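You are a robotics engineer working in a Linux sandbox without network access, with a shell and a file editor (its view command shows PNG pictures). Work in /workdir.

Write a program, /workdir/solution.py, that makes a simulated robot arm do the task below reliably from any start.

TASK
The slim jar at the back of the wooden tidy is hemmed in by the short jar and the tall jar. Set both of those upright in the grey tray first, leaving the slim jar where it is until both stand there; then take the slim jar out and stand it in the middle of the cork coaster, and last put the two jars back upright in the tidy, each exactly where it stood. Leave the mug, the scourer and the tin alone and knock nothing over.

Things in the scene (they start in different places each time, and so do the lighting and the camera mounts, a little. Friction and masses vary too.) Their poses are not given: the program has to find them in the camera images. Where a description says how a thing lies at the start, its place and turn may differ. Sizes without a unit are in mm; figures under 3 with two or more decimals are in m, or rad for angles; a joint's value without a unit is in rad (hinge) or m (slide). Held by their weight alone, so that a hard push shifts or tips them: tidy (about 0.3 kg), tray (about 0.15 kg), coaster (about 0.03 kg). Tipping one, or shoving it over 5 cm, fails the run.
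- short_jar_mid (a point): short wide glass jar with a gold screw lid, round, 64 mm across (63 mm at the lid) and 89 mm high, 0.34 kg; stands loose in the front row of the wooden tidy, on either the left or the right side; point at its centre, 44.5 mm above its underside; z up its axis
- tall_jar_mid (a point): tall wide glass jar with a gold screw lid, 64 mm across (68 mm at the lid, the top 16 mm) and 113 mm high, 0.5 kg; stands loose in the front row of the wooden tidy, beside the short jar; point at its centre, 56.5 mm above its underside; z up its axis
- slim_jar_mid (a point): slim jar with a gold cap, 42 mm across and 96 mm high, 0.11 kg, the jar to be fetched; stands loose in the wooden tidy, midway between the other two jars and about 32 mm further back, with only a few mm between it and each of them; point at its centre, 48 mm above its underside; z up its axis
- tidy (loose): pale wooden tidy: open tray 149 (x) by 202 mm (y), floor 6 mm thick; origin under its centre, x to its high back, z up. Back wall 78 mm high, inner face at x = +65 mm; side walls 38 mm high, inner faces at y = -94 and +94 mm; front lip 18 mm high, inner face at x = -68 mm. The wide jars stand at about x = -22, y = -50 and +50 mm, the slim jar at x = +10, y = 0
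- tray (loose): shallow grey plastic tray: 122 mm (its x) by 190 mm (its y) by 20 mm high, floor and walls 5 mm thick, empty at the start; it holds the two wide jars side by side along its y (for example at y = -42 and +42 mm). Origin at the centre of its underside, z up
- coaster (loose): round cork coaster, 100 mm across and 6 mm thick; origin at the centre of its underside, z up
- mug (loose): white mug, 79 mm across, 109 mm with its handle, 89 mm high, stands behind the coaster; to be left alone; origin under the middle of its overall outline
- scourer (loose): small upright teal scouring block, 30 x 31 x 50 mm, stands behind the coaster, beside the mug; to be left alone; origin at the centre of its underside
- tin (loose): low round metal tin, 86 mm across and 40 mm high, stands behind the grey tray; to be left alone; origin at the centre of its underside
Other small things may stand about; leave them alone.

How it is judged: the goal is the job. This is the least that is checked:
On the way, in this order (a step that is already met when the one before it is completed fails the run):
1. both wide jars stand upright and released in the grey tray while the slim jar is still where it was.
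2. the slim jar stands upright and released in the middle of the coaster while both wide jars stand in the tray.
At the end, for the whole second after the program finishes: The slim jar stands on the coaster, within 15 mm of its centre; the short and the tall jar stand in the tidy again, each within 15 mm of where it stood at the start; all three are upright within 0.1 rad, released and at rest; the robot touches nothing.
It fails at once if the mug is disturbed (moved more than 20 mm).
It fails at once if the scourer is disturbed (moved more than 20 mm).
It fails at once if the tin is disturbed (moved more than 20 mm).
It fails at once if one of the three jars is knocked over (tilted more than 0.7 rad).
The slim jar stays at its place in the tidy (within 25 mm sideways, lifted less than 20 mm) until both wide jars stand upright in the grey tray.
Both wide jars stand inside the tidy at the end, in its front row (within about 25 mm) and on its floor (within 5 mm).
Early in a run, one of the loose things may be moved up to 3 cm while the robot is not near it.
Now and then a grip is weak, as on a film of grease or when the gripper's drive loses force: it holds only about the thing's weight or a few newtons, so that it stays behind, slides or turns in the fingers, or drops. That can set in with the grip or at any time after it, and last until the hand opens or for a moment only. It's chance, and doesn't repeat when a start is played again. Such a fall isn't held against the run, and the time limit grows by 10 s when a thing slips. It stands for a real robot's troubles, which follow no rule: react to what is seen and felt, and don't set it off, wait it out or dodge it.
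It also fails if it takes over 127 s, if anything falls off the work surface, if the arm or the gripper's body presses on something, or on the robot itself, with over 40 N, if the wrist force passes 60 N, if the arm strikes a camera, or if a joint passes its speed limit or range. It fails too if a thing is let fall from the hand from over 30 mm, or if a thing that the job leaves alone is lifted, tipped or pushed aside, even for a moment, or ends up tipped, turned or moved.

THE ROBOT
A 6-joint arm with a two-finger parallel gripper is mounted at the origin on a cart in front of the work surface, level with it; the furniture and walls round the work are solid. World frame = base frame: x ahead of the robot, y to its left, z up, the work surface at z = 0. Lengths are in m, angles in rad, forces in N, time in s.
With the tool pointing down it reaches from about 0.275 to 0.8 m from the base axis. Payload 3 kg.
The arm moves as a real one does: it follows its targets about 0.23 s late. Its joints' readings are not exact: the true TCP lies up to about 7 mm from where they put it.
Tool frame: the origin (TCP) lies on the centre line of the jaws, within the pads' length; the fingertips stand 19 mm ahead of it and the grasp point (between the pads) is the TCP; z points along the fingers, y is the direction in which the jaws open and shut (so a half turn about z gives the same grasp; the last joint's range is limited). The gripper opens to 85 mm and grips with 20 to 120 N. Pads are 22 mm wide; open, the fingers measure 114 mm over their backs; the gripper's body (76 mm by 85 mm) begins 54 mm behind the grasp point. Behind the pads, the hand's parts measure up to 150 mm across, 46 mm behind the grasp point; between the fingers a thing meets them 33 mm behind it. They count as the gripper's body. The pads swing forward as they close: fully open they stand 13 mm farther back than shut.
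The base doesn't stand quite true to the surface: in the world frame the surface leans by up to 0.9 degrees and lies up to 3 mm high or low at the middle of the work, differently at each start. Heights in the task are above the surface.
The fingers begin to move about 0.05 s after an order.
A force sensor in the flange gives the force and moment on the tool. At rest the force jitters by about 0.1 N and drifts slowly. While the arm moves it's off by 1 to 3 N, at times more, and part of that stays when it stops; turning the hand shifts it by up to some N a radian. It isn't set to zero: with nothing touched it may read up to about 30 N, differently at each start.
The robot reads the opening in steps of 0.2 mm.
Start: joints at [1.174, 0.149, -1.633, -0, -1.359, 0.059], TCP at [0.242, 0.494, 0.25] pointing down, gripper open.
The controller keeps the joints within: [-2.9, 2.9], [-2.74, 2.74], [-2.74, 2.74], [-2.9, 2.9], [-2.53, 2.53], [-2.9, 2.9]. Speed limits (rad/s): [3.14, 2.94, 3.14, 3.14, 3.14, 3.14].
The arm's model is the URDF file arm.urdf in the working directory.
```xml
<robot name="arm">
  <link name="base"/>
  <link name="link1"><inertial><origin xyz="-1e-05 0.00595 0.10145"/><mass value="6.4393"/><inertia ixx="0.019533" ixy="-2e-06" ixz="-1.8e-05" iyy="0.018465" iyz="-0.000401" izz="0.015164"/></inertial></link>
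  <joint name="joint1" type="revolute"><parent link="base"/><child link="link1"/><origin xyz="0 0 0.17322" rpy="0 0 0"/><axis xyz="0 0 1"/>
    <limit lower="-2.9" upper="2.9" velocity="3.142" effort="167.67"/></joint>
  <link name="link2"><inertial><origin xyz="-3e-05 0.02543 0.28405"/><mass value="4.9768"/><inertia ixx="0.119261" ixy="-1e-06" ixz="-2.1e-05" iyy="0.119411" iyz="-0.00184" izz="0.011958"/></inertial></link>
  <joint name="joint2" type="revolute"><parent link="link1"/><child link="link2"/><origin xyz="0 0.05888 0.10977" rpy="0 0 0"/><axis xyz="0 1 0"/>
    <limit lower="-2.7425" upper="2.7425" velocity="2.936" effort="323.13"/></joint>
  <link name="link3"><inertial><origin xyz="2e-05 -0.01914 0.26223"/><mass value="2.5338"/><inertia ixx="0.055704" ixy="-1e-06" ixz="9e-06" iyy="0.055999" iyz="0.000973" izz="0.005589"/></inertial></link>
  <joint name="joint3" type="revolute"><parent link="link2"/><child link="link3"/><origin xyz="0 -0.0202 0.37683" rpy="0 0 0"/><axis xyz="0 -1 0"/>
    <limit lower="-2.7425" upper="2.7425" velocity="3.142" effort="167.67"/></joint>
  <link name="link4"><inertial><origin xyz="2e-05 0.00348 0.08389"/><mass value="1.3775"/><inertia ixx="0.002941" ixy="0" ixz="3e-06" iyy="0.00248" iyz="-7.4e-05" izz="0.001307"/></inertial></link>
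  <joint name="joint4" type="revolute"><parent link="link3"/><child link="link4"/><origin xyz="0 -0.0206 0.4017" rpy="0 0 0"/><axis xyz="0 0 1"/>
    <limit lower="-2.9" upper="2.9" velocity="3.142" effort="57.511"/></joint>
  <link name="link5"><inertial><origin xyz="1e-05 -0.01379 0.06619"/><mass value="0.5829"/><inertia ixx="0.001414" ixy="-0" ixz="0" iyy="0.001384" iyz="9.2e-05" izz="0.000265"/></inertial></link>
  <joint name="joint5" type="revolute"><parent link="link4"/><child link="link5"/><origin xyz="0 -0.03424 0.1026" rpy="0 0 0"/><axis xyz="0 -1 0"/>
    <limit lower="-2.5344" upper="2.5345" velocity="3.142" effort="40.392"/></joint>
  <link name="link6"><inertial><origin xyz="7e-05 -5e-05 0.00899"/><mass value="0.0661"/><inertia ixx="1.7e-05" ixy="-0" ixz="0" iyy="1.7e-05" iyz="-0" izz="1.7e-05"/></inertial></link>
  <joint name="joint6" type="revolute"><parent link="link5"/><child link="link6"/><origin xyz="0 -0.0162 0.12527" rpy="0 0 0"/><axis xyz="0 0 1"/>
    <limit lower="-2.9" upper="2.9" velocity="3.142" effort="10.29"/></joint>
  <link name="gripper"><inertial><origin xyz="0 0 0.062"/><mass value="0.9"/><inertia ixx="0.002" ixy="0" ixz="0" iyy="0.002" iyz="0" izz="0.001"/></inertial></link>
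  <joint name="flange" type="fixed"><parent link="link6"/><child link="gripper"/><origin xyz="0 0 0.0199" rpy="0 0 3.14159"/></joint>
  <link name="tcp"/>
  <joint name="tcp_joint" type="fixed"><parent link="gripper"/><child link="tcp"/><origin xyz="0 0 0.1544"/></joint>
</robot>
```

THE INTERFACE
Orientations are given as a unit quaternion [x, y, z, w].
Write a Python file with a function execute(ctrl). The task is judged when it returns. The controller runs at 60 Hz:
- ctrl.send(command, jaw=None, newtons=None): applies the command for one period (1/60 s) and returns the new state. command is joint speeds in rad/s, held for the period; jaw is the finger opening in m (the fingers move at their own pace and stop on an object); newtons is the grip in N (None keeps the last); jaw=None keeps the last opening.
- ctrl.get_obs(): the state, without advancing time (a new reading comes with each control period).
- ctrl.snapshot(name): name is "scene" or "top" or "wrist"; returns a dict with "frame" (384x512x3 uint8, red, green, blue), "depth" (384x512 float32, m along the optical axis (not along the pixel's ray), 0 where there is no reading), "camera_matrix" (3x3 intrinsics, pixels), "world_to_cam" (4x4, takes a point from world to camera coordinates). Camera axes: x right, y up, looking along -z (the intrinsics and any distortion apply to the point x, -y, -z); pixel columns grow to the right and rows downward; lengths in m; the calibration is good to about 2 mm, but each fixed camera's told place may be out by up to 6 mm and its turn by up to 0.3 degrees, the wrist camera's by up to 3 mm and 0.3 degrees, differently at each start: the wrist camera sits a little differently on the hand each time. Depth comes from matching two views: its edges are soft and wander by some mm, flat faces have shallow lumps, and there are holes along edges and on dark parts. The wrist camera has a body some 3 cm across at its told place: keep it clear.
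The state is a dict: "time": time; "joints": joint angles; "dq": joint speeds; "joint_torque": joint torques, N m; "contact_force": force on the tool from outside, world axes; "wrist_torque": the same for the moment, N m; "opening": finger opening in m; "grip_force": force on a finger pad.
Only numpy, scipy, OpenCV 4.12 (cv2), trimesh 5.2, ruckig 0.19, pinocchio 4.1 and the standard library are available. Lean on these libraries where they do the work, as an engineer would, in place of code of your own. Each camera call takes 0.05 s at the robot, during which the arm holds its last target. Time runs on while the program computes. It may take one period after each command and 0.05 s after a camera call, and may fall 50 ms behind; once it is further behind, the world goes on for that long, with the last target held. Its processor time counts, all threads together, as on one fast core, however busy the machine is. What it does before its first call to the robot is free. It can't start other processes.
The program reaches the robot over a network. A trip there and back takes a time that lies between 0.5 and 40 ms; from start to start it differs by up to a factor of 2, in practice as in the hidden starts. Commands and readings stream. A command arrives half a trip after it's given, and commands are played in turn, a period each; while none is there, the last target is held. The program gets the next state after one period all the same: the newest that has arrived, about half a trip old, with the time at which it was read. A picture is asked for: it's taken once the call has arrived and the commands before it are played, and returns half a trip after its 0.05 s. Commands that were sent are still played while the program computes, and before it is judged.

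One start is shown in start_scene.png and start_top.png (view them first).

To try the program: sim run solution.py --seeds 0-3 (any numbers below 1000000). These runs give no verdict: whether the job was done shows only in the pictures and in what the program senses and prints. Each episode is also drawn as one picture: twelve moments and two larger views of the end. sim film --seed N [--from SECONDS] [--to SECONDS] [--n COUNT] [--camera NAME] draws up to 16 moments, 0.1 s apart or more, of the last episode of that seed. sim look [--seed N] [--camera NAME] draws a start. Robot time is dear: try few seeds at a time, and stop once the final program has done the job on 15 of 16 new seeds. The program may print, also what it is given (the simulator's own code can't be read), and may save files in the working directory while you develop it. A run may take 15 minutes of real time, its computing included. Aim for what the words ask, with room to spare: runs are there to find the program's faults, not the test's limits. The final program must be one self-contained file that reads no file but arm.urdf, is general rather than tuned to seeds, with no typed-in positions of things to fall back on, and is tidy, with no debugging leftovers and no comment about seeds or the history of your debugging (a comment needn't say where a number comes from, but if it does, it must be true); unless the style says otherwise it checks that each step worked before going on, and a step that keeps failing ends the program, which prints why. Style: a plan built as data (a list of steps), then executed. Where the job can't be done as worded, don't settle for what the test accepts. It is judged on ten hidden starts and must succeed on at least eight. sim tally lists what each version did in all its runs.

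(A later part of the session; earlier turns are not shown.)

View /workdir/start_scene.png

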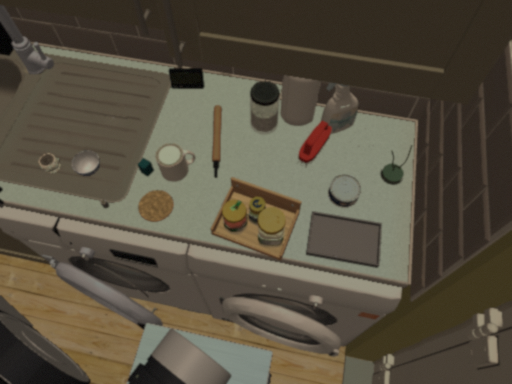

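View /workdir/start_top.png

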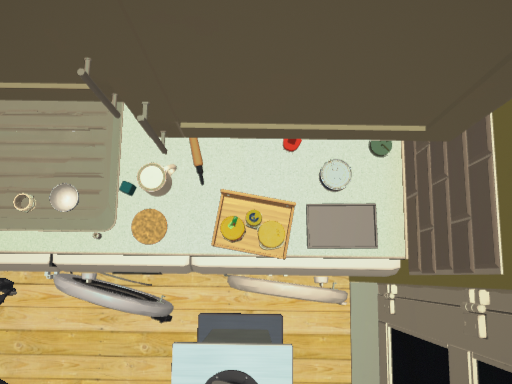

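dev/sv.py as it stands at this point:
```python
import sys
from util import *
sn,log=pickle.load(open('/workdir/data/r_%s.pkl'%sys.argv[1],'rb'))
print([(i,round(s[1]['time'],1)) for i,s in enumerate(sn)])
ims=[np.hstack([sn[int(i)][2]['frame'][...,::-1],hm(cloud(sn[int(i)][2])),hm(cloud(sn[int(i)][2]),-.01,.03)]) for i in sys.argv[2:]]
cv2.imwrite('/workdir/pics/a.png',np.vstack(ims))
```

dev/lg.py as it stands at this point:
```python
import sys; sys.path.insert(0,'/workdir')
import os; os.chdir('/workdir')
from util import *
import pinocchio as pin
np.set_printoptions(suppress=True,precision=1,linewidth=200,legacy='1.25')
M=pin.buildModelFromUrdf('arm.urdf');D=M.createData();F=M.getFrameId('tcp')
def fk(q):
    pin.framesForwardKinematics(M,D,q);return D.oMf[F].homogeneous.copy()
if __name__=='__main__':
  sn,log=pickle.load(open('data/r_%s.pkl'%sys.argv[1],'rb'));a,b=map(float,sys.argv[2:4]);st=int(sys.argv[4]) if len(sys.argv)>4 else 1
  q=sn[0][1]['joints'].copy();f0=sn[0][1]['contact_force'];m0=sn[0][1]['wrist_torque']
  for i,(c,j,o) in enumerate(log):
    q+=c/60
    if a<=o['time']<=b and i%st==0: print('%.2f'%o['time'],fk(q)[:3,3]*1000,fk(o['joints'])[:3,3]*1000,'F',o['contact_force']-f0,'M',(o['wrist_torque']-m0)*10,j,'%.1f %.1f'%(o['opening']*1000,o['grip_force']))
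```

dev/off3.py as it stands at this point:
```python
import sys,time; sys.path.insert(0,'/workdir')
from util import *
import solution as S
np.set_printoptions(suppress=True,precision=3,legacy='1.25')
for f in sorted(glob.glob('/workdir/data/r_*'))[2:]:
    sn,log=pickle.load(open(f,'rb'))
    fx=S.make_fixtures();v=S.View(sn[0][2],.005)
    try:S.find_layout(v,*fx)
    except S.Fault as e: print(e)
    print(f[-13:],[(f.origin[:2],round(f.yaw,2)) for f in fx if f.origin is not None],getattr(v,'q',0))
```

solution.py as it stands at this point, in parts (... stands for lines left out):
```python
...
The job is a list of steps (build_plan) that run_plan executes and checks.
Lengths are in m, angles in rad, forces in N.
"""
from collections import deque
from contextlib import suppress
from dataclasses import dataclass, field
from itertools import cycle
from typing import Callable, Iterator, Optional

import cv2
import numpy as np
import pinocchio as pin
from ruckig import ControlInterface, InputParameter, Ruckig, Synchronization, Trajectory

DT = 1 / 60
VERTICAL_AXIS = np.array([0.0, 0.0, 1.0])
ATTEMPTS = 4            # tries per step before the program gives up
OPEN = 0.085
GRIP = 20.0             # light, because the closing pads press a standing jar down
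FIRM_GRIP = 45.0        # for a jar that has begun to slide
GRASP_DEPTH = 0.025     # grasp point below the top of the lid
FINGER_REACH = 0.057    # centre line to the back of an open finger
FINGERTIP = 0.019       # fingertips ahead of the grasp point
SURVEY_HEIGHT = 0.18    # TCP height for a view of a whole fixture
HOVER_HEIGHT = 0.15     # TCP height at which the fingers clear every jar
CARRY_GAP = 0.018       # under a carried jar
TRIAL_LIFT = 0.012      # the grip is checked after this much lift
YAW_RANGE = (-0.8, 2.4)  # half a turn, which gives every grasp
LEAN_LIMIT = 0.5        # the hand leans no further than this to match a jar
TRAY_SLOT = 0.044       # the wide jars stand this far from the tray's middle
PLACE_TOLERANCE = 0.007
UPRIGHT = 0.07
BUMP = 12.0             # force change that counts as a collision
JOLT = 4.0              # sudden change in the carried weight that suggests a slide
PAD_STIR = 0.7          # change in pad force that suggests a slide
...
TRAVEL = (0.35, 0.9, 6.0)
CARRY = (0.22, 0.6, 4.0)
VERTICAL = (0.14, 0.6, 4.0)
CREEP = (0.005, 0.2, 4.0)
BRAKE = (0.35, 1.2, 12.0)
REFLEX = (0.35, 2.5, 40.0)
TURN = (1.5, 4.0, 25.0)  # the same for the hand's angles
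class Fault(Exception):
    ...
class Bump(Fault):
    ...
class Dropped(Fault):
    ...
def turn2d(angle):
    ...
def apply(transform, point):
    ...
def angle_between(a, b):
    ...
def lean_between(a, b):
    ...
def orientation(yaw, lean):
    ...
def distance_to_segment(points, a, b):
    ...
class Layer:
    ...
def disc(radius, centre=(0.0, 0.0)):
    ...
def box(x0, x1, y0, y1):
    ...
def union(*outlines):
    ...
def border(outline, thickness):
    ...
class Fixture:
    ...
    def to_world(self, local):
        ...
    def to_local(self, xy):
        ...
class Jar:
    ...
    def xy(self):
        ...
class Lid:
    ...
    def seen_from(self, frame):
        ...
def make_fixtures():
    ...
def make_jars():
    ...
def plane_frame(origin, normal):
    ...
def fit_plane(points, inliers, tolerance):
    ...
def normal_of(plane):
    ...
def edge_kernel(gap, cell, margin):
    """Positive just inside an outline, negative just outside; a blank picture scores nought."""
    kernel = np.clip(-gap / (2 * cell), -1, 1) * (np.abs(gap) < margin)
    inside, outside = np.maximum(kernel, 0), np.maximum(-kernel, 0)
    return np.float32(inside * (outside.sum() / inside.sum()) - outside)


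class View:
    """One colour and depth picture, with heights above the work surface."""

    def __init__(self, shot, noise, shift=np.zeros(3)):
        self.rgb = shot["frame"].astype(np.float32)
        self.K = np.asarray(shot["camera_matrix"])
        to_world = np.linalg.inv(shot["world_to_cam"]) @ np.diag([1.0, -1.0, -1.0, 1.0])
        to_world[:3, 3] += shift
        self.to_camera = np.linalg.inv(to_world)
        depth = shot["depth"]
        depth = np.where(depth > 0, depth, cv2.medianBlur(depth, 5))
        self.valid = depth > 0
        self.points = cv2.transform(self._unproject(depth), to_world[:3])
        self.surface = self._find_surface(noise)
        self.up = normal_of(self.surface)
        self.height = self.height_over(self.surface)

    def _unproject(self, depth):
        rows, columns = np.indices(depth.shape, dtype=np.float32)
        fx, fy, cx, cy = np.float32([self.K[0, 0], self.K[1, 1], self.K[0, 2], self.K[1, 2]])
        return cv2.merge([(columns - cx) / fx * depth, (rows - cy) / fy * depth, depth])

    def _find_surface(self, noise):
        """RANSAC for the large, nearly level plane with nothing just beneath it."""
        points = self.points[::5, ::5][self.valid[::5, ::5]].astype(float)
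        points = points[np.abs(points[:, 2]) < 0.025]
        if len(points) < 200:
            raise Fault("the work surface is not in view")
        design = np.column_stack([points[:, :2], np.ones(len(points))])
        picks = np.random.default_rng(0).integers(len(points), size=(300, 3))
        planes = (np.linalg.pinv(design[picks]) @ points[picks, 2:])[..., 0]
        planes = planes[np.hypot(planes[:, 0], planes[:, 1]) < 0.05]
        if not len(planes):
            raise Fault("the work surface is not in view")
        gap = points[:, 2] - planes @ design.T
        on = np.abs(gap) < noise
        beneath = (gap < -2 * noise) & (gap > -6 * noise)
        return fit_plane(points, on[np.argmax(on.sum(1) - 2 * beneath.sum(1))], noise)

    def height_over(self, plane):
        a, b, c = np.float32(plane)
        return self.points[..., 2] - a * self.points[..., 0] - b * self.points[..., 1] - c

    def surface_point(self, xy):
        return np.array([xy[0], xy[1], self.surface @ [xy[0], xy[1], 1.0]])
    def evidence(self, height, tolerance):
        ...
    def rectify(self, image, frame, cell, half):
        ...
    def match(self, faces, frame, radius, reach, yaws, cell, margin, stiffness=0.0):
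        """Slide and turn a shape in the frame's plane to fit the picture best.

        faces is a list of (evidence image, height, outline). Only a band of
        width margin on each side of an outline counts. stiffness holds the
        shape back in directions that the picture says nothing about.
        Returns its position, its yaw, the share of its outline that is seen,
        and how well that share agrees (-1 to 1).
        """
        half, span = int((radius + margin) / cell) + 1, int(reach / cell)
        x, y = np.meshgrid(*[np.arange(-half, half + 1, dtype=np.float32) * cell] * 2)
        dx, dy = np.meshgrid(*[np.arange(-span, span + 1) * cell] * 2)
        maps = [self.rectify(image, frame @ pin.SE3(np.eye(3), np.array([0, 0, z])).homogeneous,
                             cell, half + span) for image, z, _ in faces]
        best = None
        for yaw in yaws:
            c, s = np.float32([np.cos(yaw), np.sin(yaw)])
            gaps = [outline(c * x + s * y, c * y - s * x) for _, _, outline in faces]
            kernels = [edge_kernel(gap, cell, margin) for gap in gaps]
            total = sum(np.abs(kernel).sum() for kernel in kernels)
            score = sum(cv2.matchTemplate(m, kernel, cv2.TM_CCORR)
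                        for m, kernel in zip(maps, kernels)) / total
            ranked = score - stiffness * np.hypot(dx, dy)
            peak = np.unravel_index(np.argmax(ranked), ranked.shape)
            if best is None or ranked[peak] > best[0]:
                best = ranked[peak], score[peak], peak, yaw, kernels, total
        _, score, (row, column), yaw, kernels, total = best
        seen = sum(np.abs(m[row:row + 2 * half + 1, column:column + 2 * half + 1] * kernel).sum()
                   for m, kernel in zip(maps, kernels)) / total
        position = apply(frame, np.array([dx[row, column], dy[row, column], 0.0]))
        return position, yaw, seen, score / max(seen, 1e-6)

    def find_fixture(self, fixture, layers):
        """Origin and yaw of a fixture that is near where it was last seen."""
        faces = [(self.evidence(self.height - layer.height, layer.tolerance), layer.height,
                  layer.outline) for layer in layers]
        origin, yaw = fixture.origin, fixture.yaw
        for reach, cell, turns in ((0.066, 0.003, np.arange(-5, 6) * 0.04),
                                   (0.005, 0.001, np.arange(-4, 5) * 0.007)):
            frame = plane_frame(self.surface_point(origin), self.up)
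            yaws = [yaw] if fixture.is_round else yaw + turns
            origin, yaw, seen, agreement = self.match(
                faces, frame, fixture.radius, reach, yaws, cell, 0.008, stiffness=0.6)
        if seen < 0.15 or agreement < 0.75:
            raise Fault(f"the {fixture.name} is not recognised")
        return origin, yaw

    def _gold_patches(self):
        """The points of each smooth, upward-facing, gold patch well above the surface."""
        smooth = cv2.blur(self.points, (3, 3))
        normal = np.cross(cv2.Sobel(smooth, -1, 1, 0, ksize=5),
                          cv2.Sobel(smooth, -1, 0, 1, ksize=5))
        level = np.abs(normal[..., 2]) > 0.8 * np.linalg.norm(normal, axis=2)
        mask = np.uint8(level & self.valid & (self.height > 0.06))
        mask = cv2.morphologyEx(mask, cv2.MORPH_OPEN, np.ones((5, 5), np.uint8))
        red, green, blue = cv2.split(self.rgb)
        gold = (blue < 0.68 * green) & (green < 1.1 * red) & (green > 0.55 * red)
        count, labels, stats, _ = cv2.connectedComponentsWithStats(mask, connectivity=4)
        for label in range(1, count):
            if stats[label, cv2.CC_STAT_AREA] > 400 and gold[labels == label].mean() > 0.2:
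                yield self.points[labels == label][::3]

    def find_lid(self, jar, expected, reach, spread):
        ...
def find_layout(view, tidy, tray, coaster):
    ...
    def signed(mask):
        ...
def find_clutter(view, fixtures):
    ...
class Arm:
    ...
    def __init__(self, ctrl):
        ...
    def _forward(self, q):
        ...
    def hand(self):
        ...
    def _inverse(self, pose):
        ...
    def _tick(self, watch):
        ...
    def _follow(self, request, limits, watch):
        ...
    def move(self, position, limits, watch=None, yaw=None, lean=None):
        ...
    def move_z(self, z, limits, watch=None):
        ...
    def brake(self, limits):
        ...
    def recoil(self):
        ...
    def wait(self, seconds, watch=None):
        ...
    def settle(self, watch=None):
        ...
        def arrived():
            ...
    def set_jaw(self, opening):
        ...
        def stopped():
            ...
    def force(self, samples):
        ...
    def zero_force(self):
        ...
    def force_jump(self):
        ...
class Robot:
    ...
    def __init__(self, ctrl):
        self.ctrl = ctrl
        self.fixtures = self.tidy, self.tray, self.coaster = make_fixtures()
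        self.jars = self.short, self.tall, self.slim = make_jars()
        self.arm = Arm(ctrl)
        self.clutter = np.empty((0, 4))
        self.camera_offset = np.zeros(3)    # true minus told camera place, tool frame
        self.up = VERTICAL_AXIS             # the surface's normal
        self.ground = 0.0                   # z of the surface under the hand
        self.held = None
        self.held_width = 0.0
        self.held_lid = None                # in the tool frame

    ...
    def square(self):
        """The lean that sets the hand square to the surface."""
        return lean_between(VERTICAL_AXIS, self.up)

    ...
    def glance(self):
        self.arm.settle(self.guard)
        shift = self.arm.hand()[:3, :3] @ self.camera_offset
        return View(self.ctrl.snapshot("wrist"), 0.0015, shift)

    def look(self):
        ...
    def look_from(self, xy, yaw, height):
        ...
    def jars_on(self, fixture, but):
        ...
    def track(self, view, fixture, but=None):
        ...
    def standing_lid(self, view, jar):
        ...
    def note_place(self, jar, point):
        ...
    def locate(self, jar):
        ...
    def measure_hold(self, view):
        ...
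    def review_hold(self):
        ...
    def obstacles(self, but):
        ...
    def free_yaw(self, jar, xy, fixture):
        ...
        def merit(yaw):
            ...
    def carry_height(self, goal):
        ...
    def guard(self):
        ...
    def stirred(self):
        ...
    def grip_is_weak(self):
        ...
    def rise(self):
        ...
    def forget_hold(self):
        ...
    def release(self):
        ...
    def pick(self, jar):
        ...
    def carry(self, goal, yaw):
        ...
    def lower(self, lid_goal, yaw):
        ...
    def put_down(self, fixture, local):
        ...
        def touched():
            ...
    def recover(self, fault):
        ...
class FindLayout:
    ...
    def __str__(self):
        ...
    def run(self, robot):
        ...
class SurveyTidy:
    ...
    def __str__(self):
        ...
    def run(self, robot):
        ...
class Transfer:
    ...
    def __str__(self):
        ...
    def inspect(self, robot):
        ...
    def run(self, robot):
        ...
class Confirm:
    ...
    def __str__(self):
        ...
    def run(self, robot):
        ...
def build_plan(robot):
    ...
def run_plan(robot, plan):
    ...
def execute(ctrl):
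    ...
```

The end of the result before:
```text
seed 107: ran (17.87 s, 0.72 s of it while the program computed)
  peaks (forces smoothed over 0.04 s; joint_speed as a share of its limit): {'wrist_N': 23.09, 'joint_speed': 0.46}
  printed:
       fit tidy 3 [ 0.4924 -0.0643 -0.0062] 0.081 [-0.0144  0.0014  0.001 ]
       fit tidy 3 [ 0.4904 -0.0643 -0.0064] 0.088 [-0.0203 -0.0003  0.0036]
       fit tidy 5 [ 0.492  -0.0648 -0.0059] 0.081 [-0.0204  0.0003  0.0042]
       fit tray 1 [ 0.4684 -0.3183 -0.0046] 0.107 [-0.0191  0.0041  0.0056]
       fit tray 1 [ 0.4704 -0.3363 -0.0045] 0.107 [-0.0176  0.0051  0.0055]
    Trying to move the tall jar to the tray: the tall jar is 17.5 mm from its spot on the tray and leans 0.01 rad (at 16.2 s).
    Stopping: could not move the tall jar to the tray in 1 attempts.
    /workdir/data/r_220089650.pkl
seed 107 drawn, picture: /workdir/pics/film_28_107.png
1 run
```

```bash
cd /workdir/dev; python3 sv.py 220089650 5 6
```

View /workdir/pics/a.png

```text
[(0, 0.1), (1, 2.8), (2, 5.0), (3, 6.2), (4, 9.0), (5, 11.5), (6, 16.2)]
```

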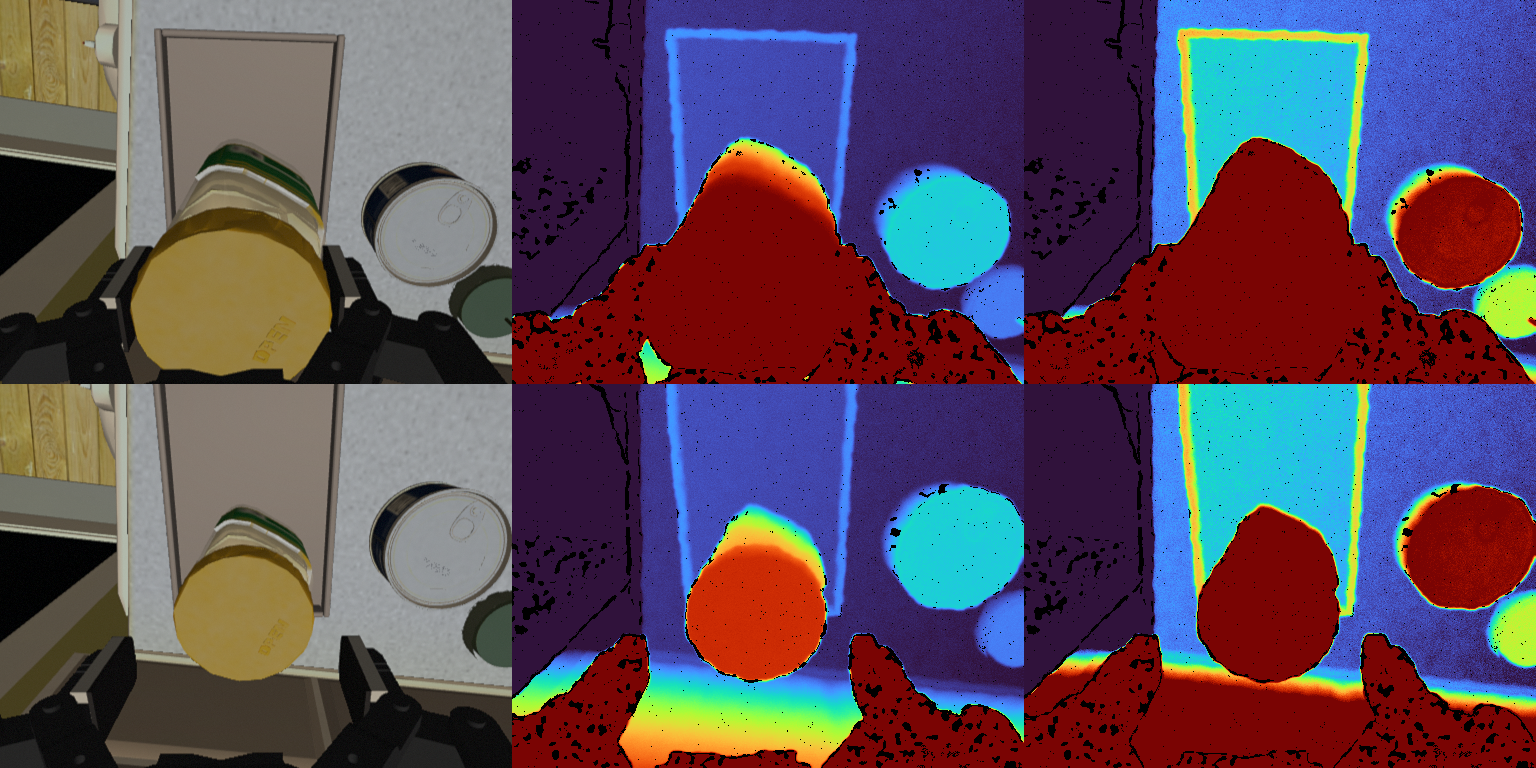

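```bash
cd /workdir; cp solution.py dev/old_solution.py; python3 - <<'E'
s=open('solution.py').read()
a=s.index("    def find_fixture(");b=s.index("    def _gold_patches")
s=s[:a]+'''    def find_fixture(self, fixture, layers):
        """Origin and yaw of a fixture that is near where it was last seen.

        A partial view can fit in several places, so the fixture counts as
        moved only if the new place agrees clearly better than the old one.
        """
        faces = [(self.evidence(self.height - layer.height, layer.tolerance), layer.height,
                  layer.outline) for layer in layers]

        def search(origin, yaw, reach, cell, turns, stiffness):
            frame = plane_frame(self.surface_point(origin), self.up)
            yaws = [yaw] if fixture.is_round else yaw + turns
            return self.match(faces, frame, fixture.radius, reach, yaws, cell, 0.008, stiffness)

        def refine(origin, yaw):
            return search(origin, yaw, 0.005, 0.001, np.arange(-4, 5) * 0.007, 3.0)

        rough = search(fixture.origin, fixture.yaw, 0.066, 0.003, np.arange(-5, 6) * 0.04, 0.6)
        stayed, moved = refine(fixture.origin, fixture.yaw), refine(rough.position, rough.yaw)
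        fit = moved if moved.agreement > stayed.agreement + 0.02 else stayed
        if fit.seen < 0.15 or fit.agreement < 0.75:
            raise Fault(f"the {fixture.name} is not recognised")
        return fit.position, fit.yaw

'''+s[b:]
def rep(a,b):
    global s
    assert a in s,a
    s=s.replace(a,b)
rep("""        Returns its position, its yaw, the share of its outline that is seen,
        and how well that share agrees (-1 to 1).
""","")
rep("return position, yaw, seen, score / max(seen, 1e-6)","return Fit(position, yaw, seen, score / max(seen, 1e-6))")
rep("class View:",'''class Fit(NamedTuple):
    position: np.ndarray
    yaw: float
    seen: float         # share of the outline that is in view
    agreement: float    # how well that share fits, from -1 to 1


class View:''')
rep("Iterator, Optional","Iterator, NamedTuple, Optional")
open('solution.py','w').write(s)
E
cat > dev/off6.py <<'E'
import sys,os; sys.path.insert(0,'/workdir')
from lg import *
import solution as S, old_solution as O
from multiprocessing import Pool
def job(f):
    cv2.setNumThreads(1)
    sn,log=pickle.load(open(f,'rb'));out=[];rng=np.random.default_rng(1)
    fx=S.make_fixtures();S.find_layout(S.View(sn[0][2],.005),*fx);truth={}
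    for i,(n,o,s) in enumerate(sn):
        T=fk(o['joints'])
        if n!='wrist' or T[2,3]<.112 or i<2:continue
        F=min(fx,key=lambda f:np.linalg.norm(f.origin[:2]-T[:2,3]));v=S.View(s,.0015)
        if F.name not in truth: truth[F.name]=v.find_fixture(F,F.layers);first=True
        else: first=False
        p,y=truth[F.name];held=o['opening']<.08
        for k,d in enumerate((0,.03,.008)):
            a=rng.uniform(0,6.28);F.origin=p+d*np.array([np.cos(a),np.sin(a),0]);F.yaw=y+(rng.normal()*.04 if k else 0);r=[]
            for V in (O.View,S.View):
                try:r.append(np.linalg.norm((V.find_fixture(v,F,F.layers)[0]-p)[:2])*1000)
                except (S.Fault,O.Fault):r.append(-1)
            out.append((f[7:16],i,F.name,held,first,k,*r))
        F.origin,F.yaw=p,y
    return out
R=sum(Pool(4).map(job,[f for f in sorted(glob.glob('data/r_*'))[2:] if '218895601' not in f]),[])
for k in range(3):
  for c,nm in ((6,'old'),(7,'new')):
    e=np.array([r[c] for r in R if r[5]==k]);print(k,nm,len(e),'unrecognised',(e<0).sum(),'>5mm',(e>5).sum(),np.percentile(e[e>=0],[50,90,99,100]))
for r in R:
    if r[7]>5 or r[7]<0:print(r[:6],np.round(r[6:],1))
E
cd dev; OMP_NUM_THREADS=1 OPENBLAS_NUM_THREADS=1 python3 off6.py
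```

```text
0 old 208 unrecognised 1 >5mm 12 [ 1.   3.2 16.9 18.2]
0 new 208 unrecognised 1 >5mm 2 [1.  2.2 5.  6.4]
1 old 208 unrecognised 4 >5mm 18 [ 1.   3.8 25.5 28.6]
1 new 208 unrecognised 4 >5mm 18 [ 1.1  4.  25.1 27.6]
2 old 208 unrecognised 4 >5mm 16 [ 1.   4.2 17.2 17.5]
2 new 208 unrecognised 4 >5mm 8 [ 1.1  3.2 11.8 16.8]
('218842173', 11, 'tidy', False, False, 1) [5.8 5.8]
('218842173', 11, 'tidy', False, False, 2) [5.3 5.3]
('218993346', 9, 'tray', True, False, 1) [13.8 13.8]
('218993346', 17, 'tray', False, False, 2) [-1 -1]
('218997175', 6, 'tray', False, False, 1) [11.7 10.7]
('218997175', 19, 'tray', False, False, 1) [12.1 12.1]
('218997175', 19, 'tray', False, False, 2) [11.9 11.9]
('218997175', 21, 'tidy', True, False, 2) [2.1 5.2]
('218997175', 22, 'tidy', False, False, 0) [-1 -1]
('218997175', 22, 'tidy', False, False, 1) [-1 -1]
('218997175', 22, 'tidy', False, False, 2) [-1 -1]
('219206363', 9, 'tray', True, False, 1) [12.7 12.7]
('219208464', 9, 'tray', True, False, 1) [13.8 10.8]
('219208464', 15, 'tray', False, False, 1) [-1 -1]
('219211676', 3, 'tidy', False, False, 1) [28.6 27.6]
('219211676', 6, 'tray', False, False, 1) [17.6 17.6]
('219211676', 19, 'tray', False, False, 1) [16. 17.]
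('219211676', 19, 'tray', False, False, 2) [15.8 16.8]
('219211676', 22, 'tidy', False, False, 1) [25.7 25.7]
('219213862', 11, 'tidy', False, False, 1) [5. 5.]
('219356054', 6, 'tray', False, False, 1) [-1 -1]
('219356054', 19, 'tray', False, False, 1) [-1 -1]
('219356054', 19, 'tray', False, False, 2) [-1 -1]
('219789545', 12, 'tidy', False, False, 1) [26.3 25.4]
('219789545', 16, 'tray', False, False, 2) [7.3 7.3]
('219789545', 22, 'tray', False, False, 1) [15.5 15.5]
('219789545', 22, 'tray', False, False, 2) [17.3 16.3]
('219789545', 24, 'tray', True, False, 1) [16.7 15.7]
('219806835', 8, 'tray', False, False, 2) [-1 -1]
('219806835', 11, 'tray', False, False, 1) [14.7 13.7]
('219806835', 19, 'tidy', False, False, 0) [6.4 6.4]
('219806835', 19, 'tidy', False, False, 1) [6.5 6.5]
('219806835', 19, 'tidy', False, False, 2) [6. 6.]
('219806835', 21, 'tidy', False, False, 0) [6.4 6.4]
('219806835', 21, 'tidy', False, False, 1) [5.6 5.6]
('219806835', 21, 'tidy', False, False, 2) [6.5 6.5]
('220089650', 6, 'tray', False, False, 1) [17.9 17.9]
```

```bash
cd /workdir; sim run solution.py --seeds 106-107 | grep -v -e Placed -e drawn;  sim run solution.py --seeds 200-207 | tee dev/f1.txt | grep -v -e Placed -e drawn -e printed
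```

```text
seed 106: ran (73.28 s, 2.44 s of it while the program computed)
  peaks (forces smoothed over 0.04 s; joint_speed as a share of its limit): {'wrist_N': 26.66, 'joint_speed': 0.65}
  printed:
    Confirmed: the tall jar is 2.1 mm from its spot on the tray and leans 0.00 rad.
    Confirmed: the short jar is 2.1 mm from its spot on the tidy and leans 0.01 rad.
    Confirmed: the slim jar is 2.2 mm from its spot on the coaster and leans 0.01 rad.
    The job is done.
seed 107: ran (74.04 s, 2.38 s of it while the program computed)
  peaks (forces smoothed over 0.04 s; joint_speed as a share of its limit): {'wrist_N': 22.82, 'joint_speed': 0.63}
  printed:
    Confirmed: the tall jar is 1.7 mm from its spot on the tray and leans 0.01 rad.
    Confirmed: the short jar is 0.8 mm from its spot on the tidy and leans 0.01 rad.
    Confirmed: the slim jar is 0.2 mm from its spot on the coaster and leans 0.01 rad.
    The job is done.
2 run
seed 200: ran (81.18 s, 2.96 s of it while the program computed)
  peaks (forces smoothed over 0.04 s; joint_speed as a share of its limit): {'wrist_N': 15.17, 'joint_speed': 0.65}
    Confirmed: the short jar is 2.2 mm from its spot on the tray and leans 0.02 rad.
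    Trying to move the slim jar to the coaster: the slim jar slid in the fingers (at 38.5 s).
    Trying to move the short jar to the tidy: the tidy is not recognised (at 69.6 s).
    Confirmed: the tall jar is 0.9 mm from its spot on the tidy and leans 0.01 rad.
    Confirmed: the slim jar is 1.0 mm from its spot on the coaster and leans 0.01 rad.
    The job is done.
seed 201: ran (72.98 s, 2.22 s of it while the program computed)
  peaks (forces smoothed over 0.04 s; joint_speed as a share of its limit): {'wrist_N': 25.04, 'joint_speed': 0.47}
    Confirmed: the short jar is 0.3 mm from its spot on the tray and leans 0.00 rad.
    Confirmed: the tall jar is 2.8 mm from its spot on the tidy and leans 0.00 rad.
    Confirmed: the slim jar is 1.2 mm from its spot on the coaster and leans 0.01 rad.
    The job is done.
seed 202: ran (75.59 s, 3.03 s of it while the program computed)
  peaks (forces smoothed over 0.04 s; joint_speed as a share of its limit): {'wrist_N': 25.09, 'joint_speed': 0.64}
    Confirmed: the short jar is 1.5 mm from its spot on the tray and leans 0.01 rad.
    Trying to move the short jar to the tidy: the tidy is not recognised (at 63.5 s).
    Confirmed: the tall jar is 2.0 mm from its spot on the tidy and leans 0.01 rad.
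    Confirmed: the slim jar is 1.3 mm from its spot on the coaster and leans 0.01 rad.
    The job is done.
seed 203: ran (72.49 s, 2.42 s of it while the program computed)
  peaks (forces smoothed over 0.04 s; joint_speed as a share of its limit): {'wrist_N': 29.02, 'joint_speed': 0.62}
    Confirmed: the tall jar is 1.4 mm from its spot on the tray and leans 0.00 rad.
    Confirmed: the short jar is 0.7 mm from its spot on the tidy and leans 0.01 rad.
    Confirmed: the slim jar is 1.2 mm from its spot on the coaster and leans 0.00 rad.
    The job is done.
seed 204: ran (71.85 s, 2.42 s of it while the program computed)
  peaks (forces smoothed over 0.04 s; joint_speed as a share of its limit): {'wrist_N': 25.17, 'joint_speed': 0.47}
    Confirmed: the short jar is 0.9 mm from its spot on the tray and leans 0.00 rad.
    Confirmed: the tall jar is 1.7 mm from its spot on the tidy and leans 0.00 rad.
    Confirmed: the slim jar is 0.2 mm from its spot on the coaster and leans 0.01 rad.
    The job is done.
seed 205: ran (72.93 s, 2.48 s of it while the program computed)
  peaks (forces smoothed over 0.04 s; joint_speed as a share of its limit): {'wrist_N': 26.79, 'joint_speed': 0.47}
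    Confirmed: the tall jar is 0.9 mm from its spot on the tray and leans 0.01 rad.
    Confirmed: the short jar is 2.5 mm from its spot on the tidy and leans 0.01 rad.
    Confirmed: the slim jar is 0.6 mm from its spot on the coaster and leans 0.01 rad.
    The job is done.
seed 206: ran (72.23 s, 2.5 s of it while the program computed)
  peaks (forces smoothed over 0.04 s; joint_speed as a share of its limit): {'wrist_N': 25.26, 'joint_speed': 0.62}
    Confirmed: the short jar is 0.2 mm from its spot on the tray and leans 0.01 rad.
    Confirmed: the tall jar is 1.0 mm from its spot on the tidy and leans 0.00 rad.
    Confirmed: the slim jar is 0.8 mm from its spot on the coaster and leans 0.01 rad.
    The job is done.
seed 207: ran (75.63 s, 2.74 s of it while the program computed)
  peaks (forces smoothed over 0.04 s; joint_speed as a share of its limit): {'wrist_N': 22.96, 'joint_speed': 0.47}
    Confirmed: the tall jar is 0.6 mm from its spot on the tray and leans 0.01 rad.
    Confirmed: the short jar is 2.1 mm from its spot on the tidy and leans 0.01 rad.
    Confirmed: the slim jar is 0.7 mm from its spot on the coaster and leans 0.00 rad.
    The job is done.
8 run
```

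```bash
cd /workdir; cat > dev/trace.py <<'E'


_m = View.match
_ff = View.find_fixture
_fits = []
def _mm(self, *a, **k):
    r = _m(self, *a, **k); _fits.append(r); return r
def _f(self, fixture, layers):
    _fits.clear()
    try:
        return _ff(self, fixture, layers)
    except Fault:
        print('  FAIL', fixture.name, len(layers), fixture.origin, self.surface, _fits); raise
View.match, View.find_fixture = _mm, _f
E
cat solution.py dev/trace.py dev/tail.py > dev/traced.py; sim run dev/traced.py --seeds 202
```

```text
seed 202: ran (77.55 s, 4.03 s of it while the program computed)
  peaks (forces smoothed over 0.04 s; joint_speed as a share of its limit): {'wrist_N': 25.02, 'joint_speed': 0.64}
  printed:
    Placed: the short jar is 2.2 mm from its spot on the tray and leans 0.02 rad.
    Placed: the tall jar is 0.5 mm from its spot on the tray and leans 0.00 rad.
    Confirmed: the short jar is 1.7 mm from its spot on the tray and leans 0.01 rad.
    Placed: the slim jar is 1.4 mm from its spot on the coaster and leans 0.01 rad.
    Placed: the tall jar is 1.6 mm from its spot on the tidy and leans 0.01 rad.
      FAIL tidy 4 [ 0.4588 -0.0155 -0.0052] [-0.0474  0.0003  0.0212] [Fit(position=array([ 0.4558, -0.0125, -0.0005]), yaw=0.0, seen=0.39337143, agreement=0.5755658), Fit(position=array([ 0.4548, -0.0135, -0.0004]), yaw=0.0, seen=0.3968377, agreement=0.5342574), Fit(position=array([ 0.4548, -0.0125, -0.0004]), yaw=0.0, seen=0.39628908, agreement=0.53645027)]
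      FAIL tidy 3 [ 0.4588 -0.0155 -0.0052] [-0.0474  0.0003  0.0212] [Fit(position=array([ 0.4558, -0.0125, -0.0005]), yaw=0.0, seen=0.3901484, agreement=0.63768613), Fit(position=array([ 0.4548, -0.0135, -0.0004]), yaw=0.0, seen=0.393764, agreement=0.5951371), Fit(position=array([ 0.4548, -0.0125, -0.0004]), yaw=0.0, seen=0.39471647, agreement=0.5965624)]
    Trying to move the short jar to the tidy: the tidy is not recognised (at 65.5 s).
    Placed: the short jar is 0.8 mm from its spot on the tidy and leans 0.01 rad.
    Confirmed: the tall jar is 1.5 mm from its spot on the tidy and leans 0.01 rad.
    Confirmed: the slim jar is 1.3 mm from its spot on the coaster and leans 0.00 rad.
    The job is done.
    /workdir/data/r_220692004.pkl
seed 202 drawn, picture: /workdir/pics/film_39_202.png
1 run
```

```bash
cd /workdir; cp solution.py dev/old_solution.py; python3 - <<'E'
s=open('solution.py').read()
def rep(a,b):
    global s
    assert a in s,a
    s=s.replace(a,b)
rep('''    """One colour and depth picture, with heights above the work surface."""

    def __init__(self, shot, noise, shift=np.zeros(3)):''','''    """One colour and depth picture, with heights above the work surface.

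    shift corrects the camera's told place; up is the surface's normal, if known.
    """

    def __init__(self, shot, noise, shift=np.zeros(3), up=None):''')
rep("self._find_surface(noise)\n","self._find_surface(noise, up)\n")
a=s.index("    def _find_surface(");b=s.index("    def height_over")
s=s[:a]+'''    def _find_surface(self, noise, up):
        """RANSAC for the large, nearly level plane with nothing just beneath it."""
        points = self.points[::5, ::5][self.valid[::5, ::5]].astype(float)
        points = points[np.abs(points[:, 2]) < 0.025]
        if len(points) < 200:
            raise Fault("the work surface is not in view")
        design = np.column_stack([points[:, :2], np.ones(len(points))])
        picks = np.random.default_rng(0).integers(len(points), size=(300, 3))
        planes = (np.linalg.pinv(design[picks]) @ points[picks, 2:])[..., 0]
        if up is None:
            planes[:, :2] = np.clip(planes[:, :2], -0.05, 0.05)
        else:
            slope = -up[:2] / up[2]
            planes[:, :2] = np.clip(planes[:, :2], slope - 0.006, slope + 0.006)
        anchors = points[picks[:, 0]]
        planes[:, 2] = anchors[:, 2] - np.sum(planes[:, :2] * anchors[:, :2], axis=1)
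        gap = points[:, 2] - planes @ design.T
        on = np.abs(gap) < noise
        beneath = (gap < -2 * noise) & (gap > -6 * noise)
        best = np.argmax(on.sum(1) - 4 * beneath.sum(1))
        if up is None:
            return fit_plane(points, on[best], noise)
        return planes[best] + (0.0, 0.0, np.median(gap[best, on[best]]))

'''+s[b:]
rep("self.up = VERTICAL_AXIS             # the surface's normal","self.up = None                      # the surface's normal, once surveyed")
rep("        return lean_between(VERTICAL_AXIS, self.up)\n","        return np.zeros(2) if self.up is None else lean_between(VERTICAL_AXIS, self.up)\n")
rep("0.0015, shift)","0.0015, shift, self.up)")
open('solution.py','w').write(s)
E
cat > dev/off7.py <<'E'
import sys,os; sys.path.insert(0,'/workdir')
from lg import *
import solution as S, old_solution as O
from multiprocessing import Pool
def job(f):
    cv2.setNumThreads(1)
    sn,log=pickle.load(open(f,'rb'));out=[]
    fx=S.make_fixtures();S.find_layout(S.View(sn[0][2],.005),*fx);up=S.View(sn[1][2],.0015).up;up=S.View(sn[2][2],.0015,up=up).up;Z={}
    for i,(n,o,s) in enumerate(sn):
        T=fk(o['joints'])
        if n!='wrist' or T[2,3]<.1 or i<2:continue
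        F=min(fx,key=lambda f:np.linalg.norm(f.origin[:2]-T[:2,3]))
        v=S.View(s,.0015,up=up);ok=1
        try:F.origin,F.yaw=v.find_fixture(F,F.layers)
        except S.Fault:ok=0
        Z.setdefault(F.name,[]).append((i,T[2,3],ok,O.View(s,.0015).surface_point(F.origin)[2],v.surface_point(F.origin)[2]))
    for k,z in Z.items():
        z=np.array(z);z[:,3:]=(z[:,3:]-np.median(z[:,3]))*1000
        out+=[(f[7:16],k,*r) for r in z]
    return out
R=sum(Pool(4).map(job,[f for f in sorted(glob.glob('data/r_*'))[2:] if '218895601' not in f]),[])
A=np.array([r[2:] for r in R]);print(len(A),np.percentile(abs(A[:,3:]),[50,90,99,100],axis=0).T)
for r in R:
    if max(abs(r[5]),abs(r[6]))>1.5 or not r[4]:print(r[:2],np.round(r[2:],3).tolist())
E
cd dev; OMP_NUM_THREADS=1 OPENBLAS_NUM_THREADS=1 python3 off7.py; python3 off3.py | cut -c1-140
```

```text
251 [[0.1 0.5 2.7 4.9]
 [0.2 0.6 0.9 1.8]]
('218997175', 'tidy') [4.0, 0.101, 1.0, 4.692, -0.404]
('218997175', 'tidy') [22.0, 0.145, 1.0, 4.889, 0.055]
('220692004', 'tidy') [22.0, 0.116, 1.0, 4.637, -1.774]
218842173.pkl [(array([ 0.482, -0.014]), 0.21), (array([ 0.472, -0.309]), 0.0), (array([0.482, 0.251]), 0.0)] 0
218895601.pkl [(array([ 0.475, -0.018]), -0.07), (array([0.45 , 0.222]), -0.14), (array([ 0.44 , -0.338]), 0.0)] 0
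218993346.pkl [(array([ 0.477, -0.025]), -0.21), (array([0.462, 0.23 ]), -0.07), (array([ 0.472, -0.255]), 0.0)] 0
218995452.pkl [(array([ 0.473, -0.033]), 0.07), (array([0.463, 0.242]), -0.07), (array([ 0.458, -0.283]), 0.0)] 0
218997175.pkl [(array([ 0.472, -0.041]), -0.14), (array([ 0.457, -0.291]), -0.14), (array([0.467, 0.254]), 0.0)] 0
219206363.pkl [(array([ 0.479, -0.03 ]), -0.14), (array([0.459, 0.23 ]), 0.07), (array([ 0.464, -0.295]), 0.0)] 0
219208464.pkl [(array([ 0.477, -0.025]), -0.21), (array([0.462, 0.23 ]), -0.07), (array([ 0.472, -0.255]), 0.0)] 0
219211676.pkl [(array([ 0.477, -0.067]), -0.07), (array([ 0.472, -0.332]), 0.0), (array([0.437, 0.238]), 0.0)] 0
219213862.pkl [(array([ 0.475, -0.018]), -0.07), (array([0.45 , 0.222]), -0.14), (array([ 0.44 , -0.338]), 0.0)] 0
219352555.pkl [(array([ 0.472, -0.028]), 0.07), (array([0.477, 0.207]), 0.0), (array([ 0.447, -0.343]), 0.0)] 0
219356054.pkl [(array([ 0.488, -0.046]), 0.14), (array([ 0.453, -0.301]), 0.07), (array([0.478, 0.244]), 0.0)] 0
219789545.pkl [(array([ 0.459, -0.035]), -0.21), (array([0.444, 0.245]), -0.14), (array([ 0.444, -0.325]), 0.0)] 0
219806835.pkl [(array([ 0.484, -0.038]), -0.14), (array([ 0.459, -0.278]), 0.07), (array([0.449, 0.232]), 0.0)] 0
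220089650.pkl [(array([ 0.496, -0.072]), 0.14), (array([ 0.471, -0.322]), 0.14), (array([0.456, 0.213]), 0.0)] 0
220692004.pkl [(array([ 0.468, -0.015]), 0.0), (array([ 0.473, -0.26 ]), 0.0), (array([0.473, 0.25 ]), 0.0)] 0
```

```bash
cd /workdir; sim run solution.py --seeds 300-307 | tee dev/f2.txt | grep -v -e Placed -e drawn -e printed -e Confirmed
```

```text
seed 300: ran (73.47 s, 2.54 s of it while the program computed)
  peaks (forces smoothed over 0.04 s; joint_speed as a share of its limit): {'wrist_N': 24.34, 'joint_speed': 0.47}
    The job is done.
seed 301: ran (77.26 s, 2.6 s of it while the program computed)
  peaks (forces smoothed over 0.04 s; joint_speed as a share of its limit): {'wrist_N': 25.42, 'joint_speed': 0.46}
    The job is done.
seed 302: ran (72.01 s, 2.4 s of it while the program computed)
  peaks (forces smoothed over 0.04 s; joint_speed as a share of its limit): {'wrist_N': 26.86, 'joint_speed': 0.65}
    The job is done.
seed 303: ran (75.78 s, 2.32 s of it while the program computed)
  peaks (forces smoothed over 0.04 s; joint_speed as a share of its limit): {'wrist_N': 24.21, 'joint_speed': 0.63}
    The job is done.
seed 304: ran (75.31 s, 2.57 s of it while the program computed)
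  peaks (forces smoothed over 0.04 s; joint_speed as a share of its limit): {'wrist_N': 25.84, 'joint_speed': 0.47}
    The job is done.
seed 305: ran (76.13 s, 2.39 s of it while the program computed)
  peaks (forces smoothed over 0.04 s; joint_speed as a share of its limit): {'wrist_N': 25.61, 'joint_speed': 0.65}
    The job is done.
seed 306: ran (74.63 s, 2.42 s of it while the program computed)
  peaks (forces smoothed over 0.04 s; joint_speed as a share of its limit): {'wrist_N': 27.85, 'joint_speed': 0.67}
    The job is done.
seed 307: ran (75.12 s, 2.54 s of it while the program computed)
  peaks (forces smoothed over 0.04 s; joint_speed as a share of its limit): {'wrist_N': 25.85, 'joint_speed': 0.48}
    The job is done.
8 run
```

```bash
cd /workdir; sim run solution.py --seeds 308-315 | tee dev/f3.txt | grep -v -e Placed -e drawn -e printed -e Confirmed; cat dev/f2.txt dev/f3.txt | grep -e Placed -e Confirmed | awk '{k=$13; if($6>m[k])m[k]=$6; if($16>t)t=$16} END{for(k in m)print k,m[k]; print t}'
python3 - <<'E'
import cv2,numpy as np,re
t=open('/workdir/dev/f2.txt').read()+open('/workdir/dev/f3.txt').read()
ims=[]
for s,p in re.findall(r'seed (\d+) drawn, picture: (\S+)',t):
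    im=cv2.imread(p);a=im[60:180,40:280];b=im[510:630,940:1180];c=cv2.resize(im[830:1000,690:1100],(290,120))
    r=np.hstack([a,b,c]);cv2.putText(r,s,(2,14),0,.5,(0,255,255),1);ims.append(r)
cv2.imwrite('/workdir/pics/a.png',cv2.resize(np.hstack([np.vstack(ims[:8]),np.vstack(ims[8:])]),None,fx=1.25,fy=1.25))
E
```

View /workdir/pics/a.png

```bash
cd /workdir; sim tally; grep -n -i -e seed -e debug -e 'open(' solution.py; grep -n 'print(' solution.py; wc -l solution.py
```

```text
seed 308: ran (72.3 s, 2.32 s of it while the program computed)
  peaks (forces smoothed over 0.04 s; joint_speed as a share of its limit): {'wrist_N': 24.78, 'joint_speed': 0.64}
    The job is done.
seed 309: ran (75.07 s, 2.54 s of it while the program computed)
  peaks (forces smoothed over 0.04 s; joint_speed as a share of its limit): {'wrist_N': 23.32, 'joint_speed': 0.47}
    The job is done.
seed 310: ran (74.71 s, 2.34 s of it while the program computed)
  peaks (forces smoothed over 0.04 s; joint_speed as a share of its limit): {'wrist_N': 14.56, 'joint_speed': 0.67}
    The job is done.
seed 311: ran (73.48 s, 2.56 s of it while the program computed)
  peaks (forces smoothed over 0.04 s; joint_speed as a share of its limit): {'wrist_N': 23.63, 'joint_speed': 0.47}
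    The job is done.
seed 312: ran (74.39 s, 2.49 s of it while the program computed)
  peaks (forces smoothed over 0.04 s; joint_speed as a share of its limit): {'wrist_N': 25.92, 'joint_speed': 0.47}
    The job is done.
seed 313: ran (71.48 s, 2.54 s of it while the program computed)
  peaks (forces smoothed over 0.04 s; joint_speed as a share of its limit): {'wrist_N': 26.24, 'joint_speed': 0.47}
    The job is done.
seed 314: ran (73.88 s, 2.48 s of it while the program computed)
  peaks (forces smoothed over 0.04 s; joint_speed as a share of its limit): {'wrist_N': 22.88, 'joint_speed': 0.66}
    The job is done.
seed 315: ran (73.21 s, 2.37 s of it while the program computed)
  peaks (forces smoothed over 0.04 s; joint_speed as a share of its limit): {'wrist_N': 26.08, 'joint_speed': 0.47}
    The job is done.
8 run
coaster 2.0
tidy 4.8
tray 2.3
0.02
```

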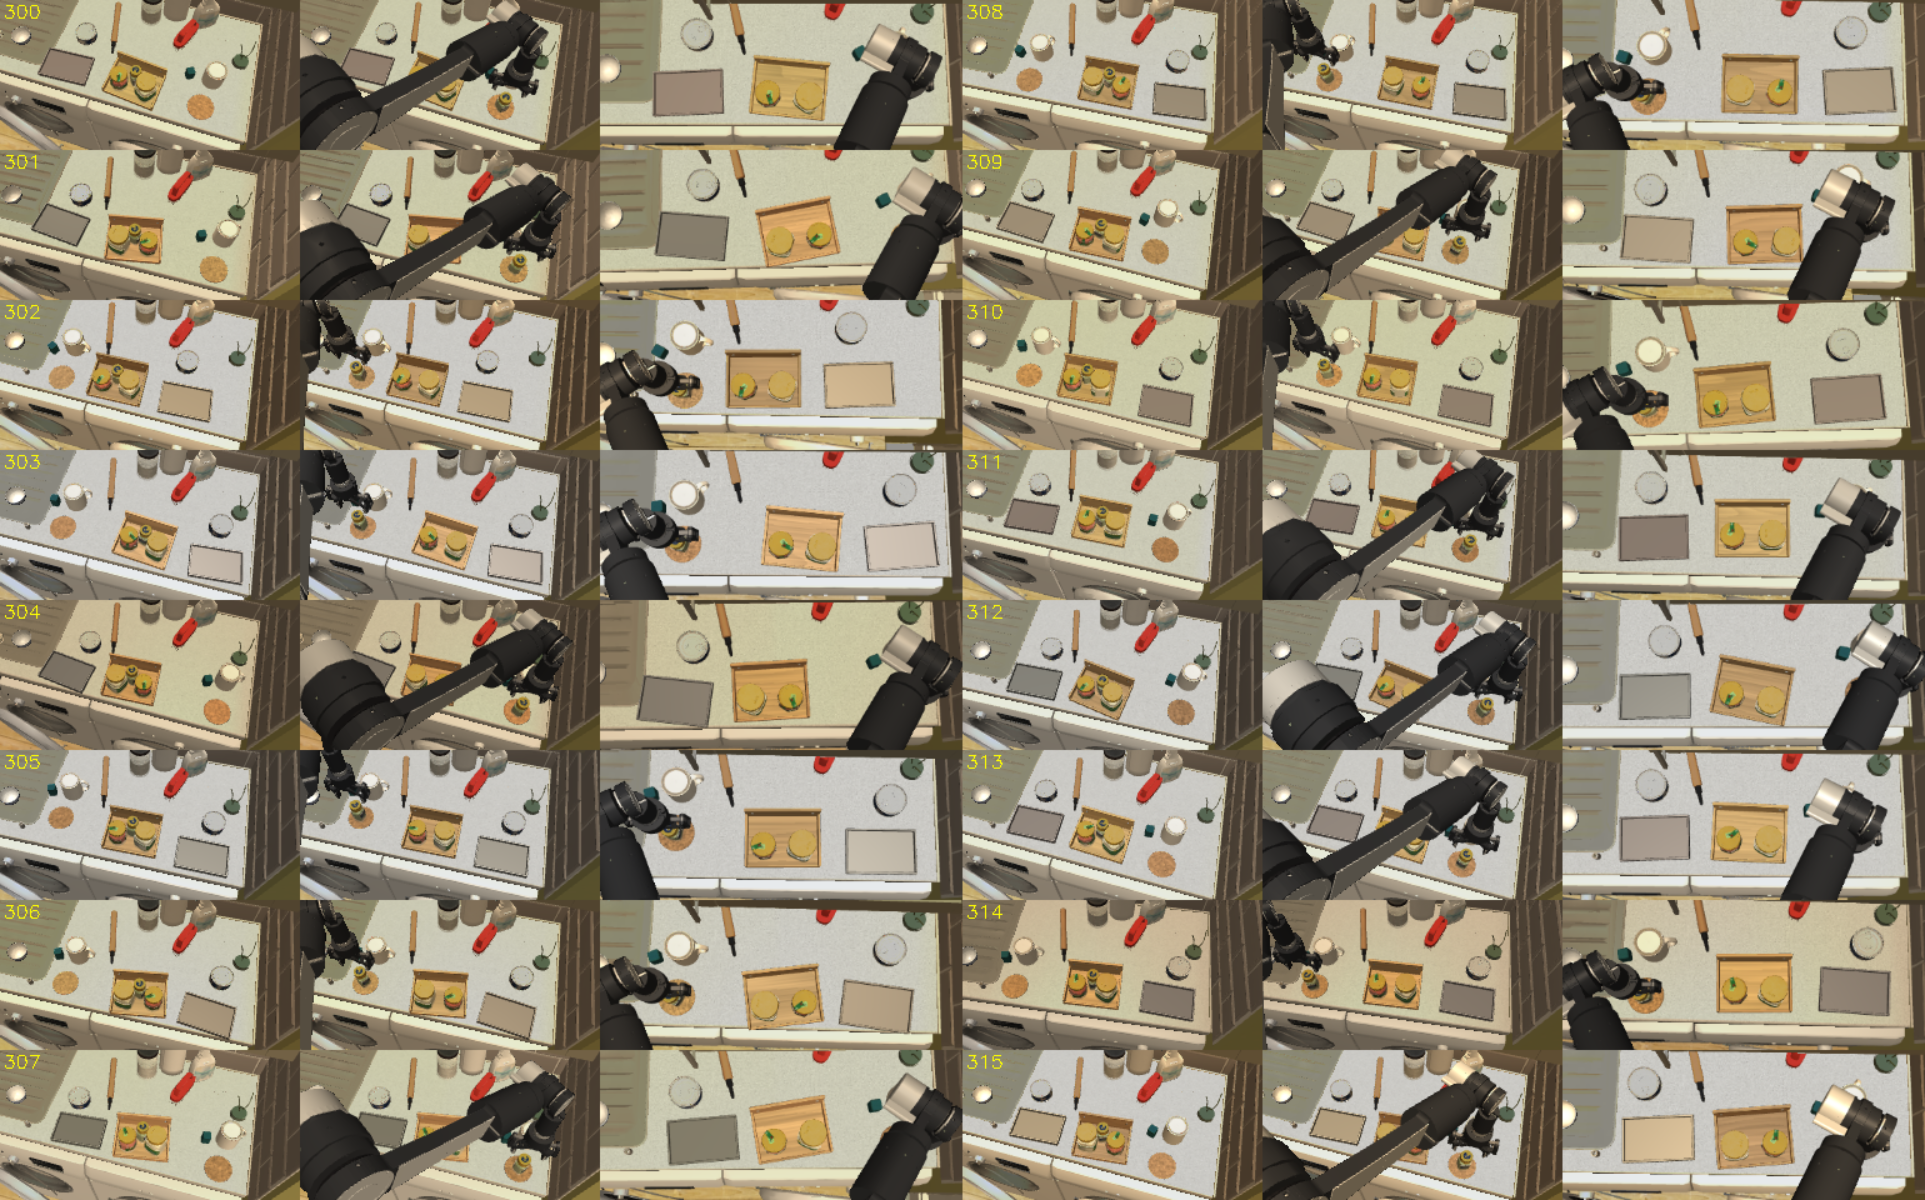

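```text
version 1, dev/probe0.py: 1 runs, on seeds 0; peak wrist force 0 N, highest fall 0 mm, largest shift of a thing to be left alone 0 mm
version 2, dev/probe1.py: 3 runs, on seeds 1-3; peak wrist force 1 N, highest fall 0 mm, largest shift of a thing to be left alone 0 mm
version 3, dev/logged.py: 1 runs, on seeds 1; peak wrist force 60 N, highest fall 0 mm, largest shift of a thing to be left alone 0 mm
version 4, dev/logged.py: 1 runs, on seeds 1; peak wrist force 61 N, highest fall 0 mm, largest shift of a thing to be left alone 270 mm
version 5, dev/logged.py: 5 runs, on seeds 1-5; peak wrist force 27 N, highest fall 5 mm, largest shift of a thing to be left alone 569 mm
version 6, dev/logged.py: 6 runs, on seeds 4-9; peak wrist force 27 N, highest fall 0 mm, largest shift of a thing to be left alone 2 mm
version 7, dev/injected.py: 2 runs, on seeds 10-11; peak wrist force 28 N, highest fall 30 mm, largest shift of a thing to be left alone 3 mm
version 8, solution.py: 8 runs, on seeds 100-107; peak wrist force 29 N, highest fall 0 mm, largest shift of a thing to be left alone 246 mm
version 9, dev/traced.py: 1 runs, on seeds 107; peak wrist force 23 N, highest fall 0 mm, largest shift of a thing to be left alone 246 mm
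version 10, solution.py: 10 runs, on seeds 106-107,200-207; peak wrist force 29 N, highest fall 0 mm, largest shift of a thing to be left alone 3 mm
version 11, dev/traced.py: 1 runs, on seeds 202; peak wrist force 25 N, highest fall 0 mm, largest shift of a thing to be left alone 2 mm
version 12, solution.py as it stands: 16 runs, on seeds 300-315; peak wrist force 28 N, highest fall 0 mm, largest shift of a thing to be left alone 4 mm
430:    outside = np.all([f.footprint(*f.to_local(xy).T) > 0.02 for f in fixtures], axis=0)
614:        jar.on = next((f for f in self.fixtures if f.footprint(*f.to_local(xy)) < 0), None)
645:        print(f"The {self.held.name} stirred in the fingers and slid {slid * 1000:.0f} mm "
901:        print(f"Placed: {words}.")
915:            print(f"{'Confirmed' if good else 'Out of place'}: {words}.")
945:                print(f"Trying to {step}: {fault} (at {robot.arm.obs['time']:.1f} s).")
948:            print(f"Stopping: could not {step} in {ATTEMPTS} attempts.")
957:        print("The job is done.")
957 solution.py
```

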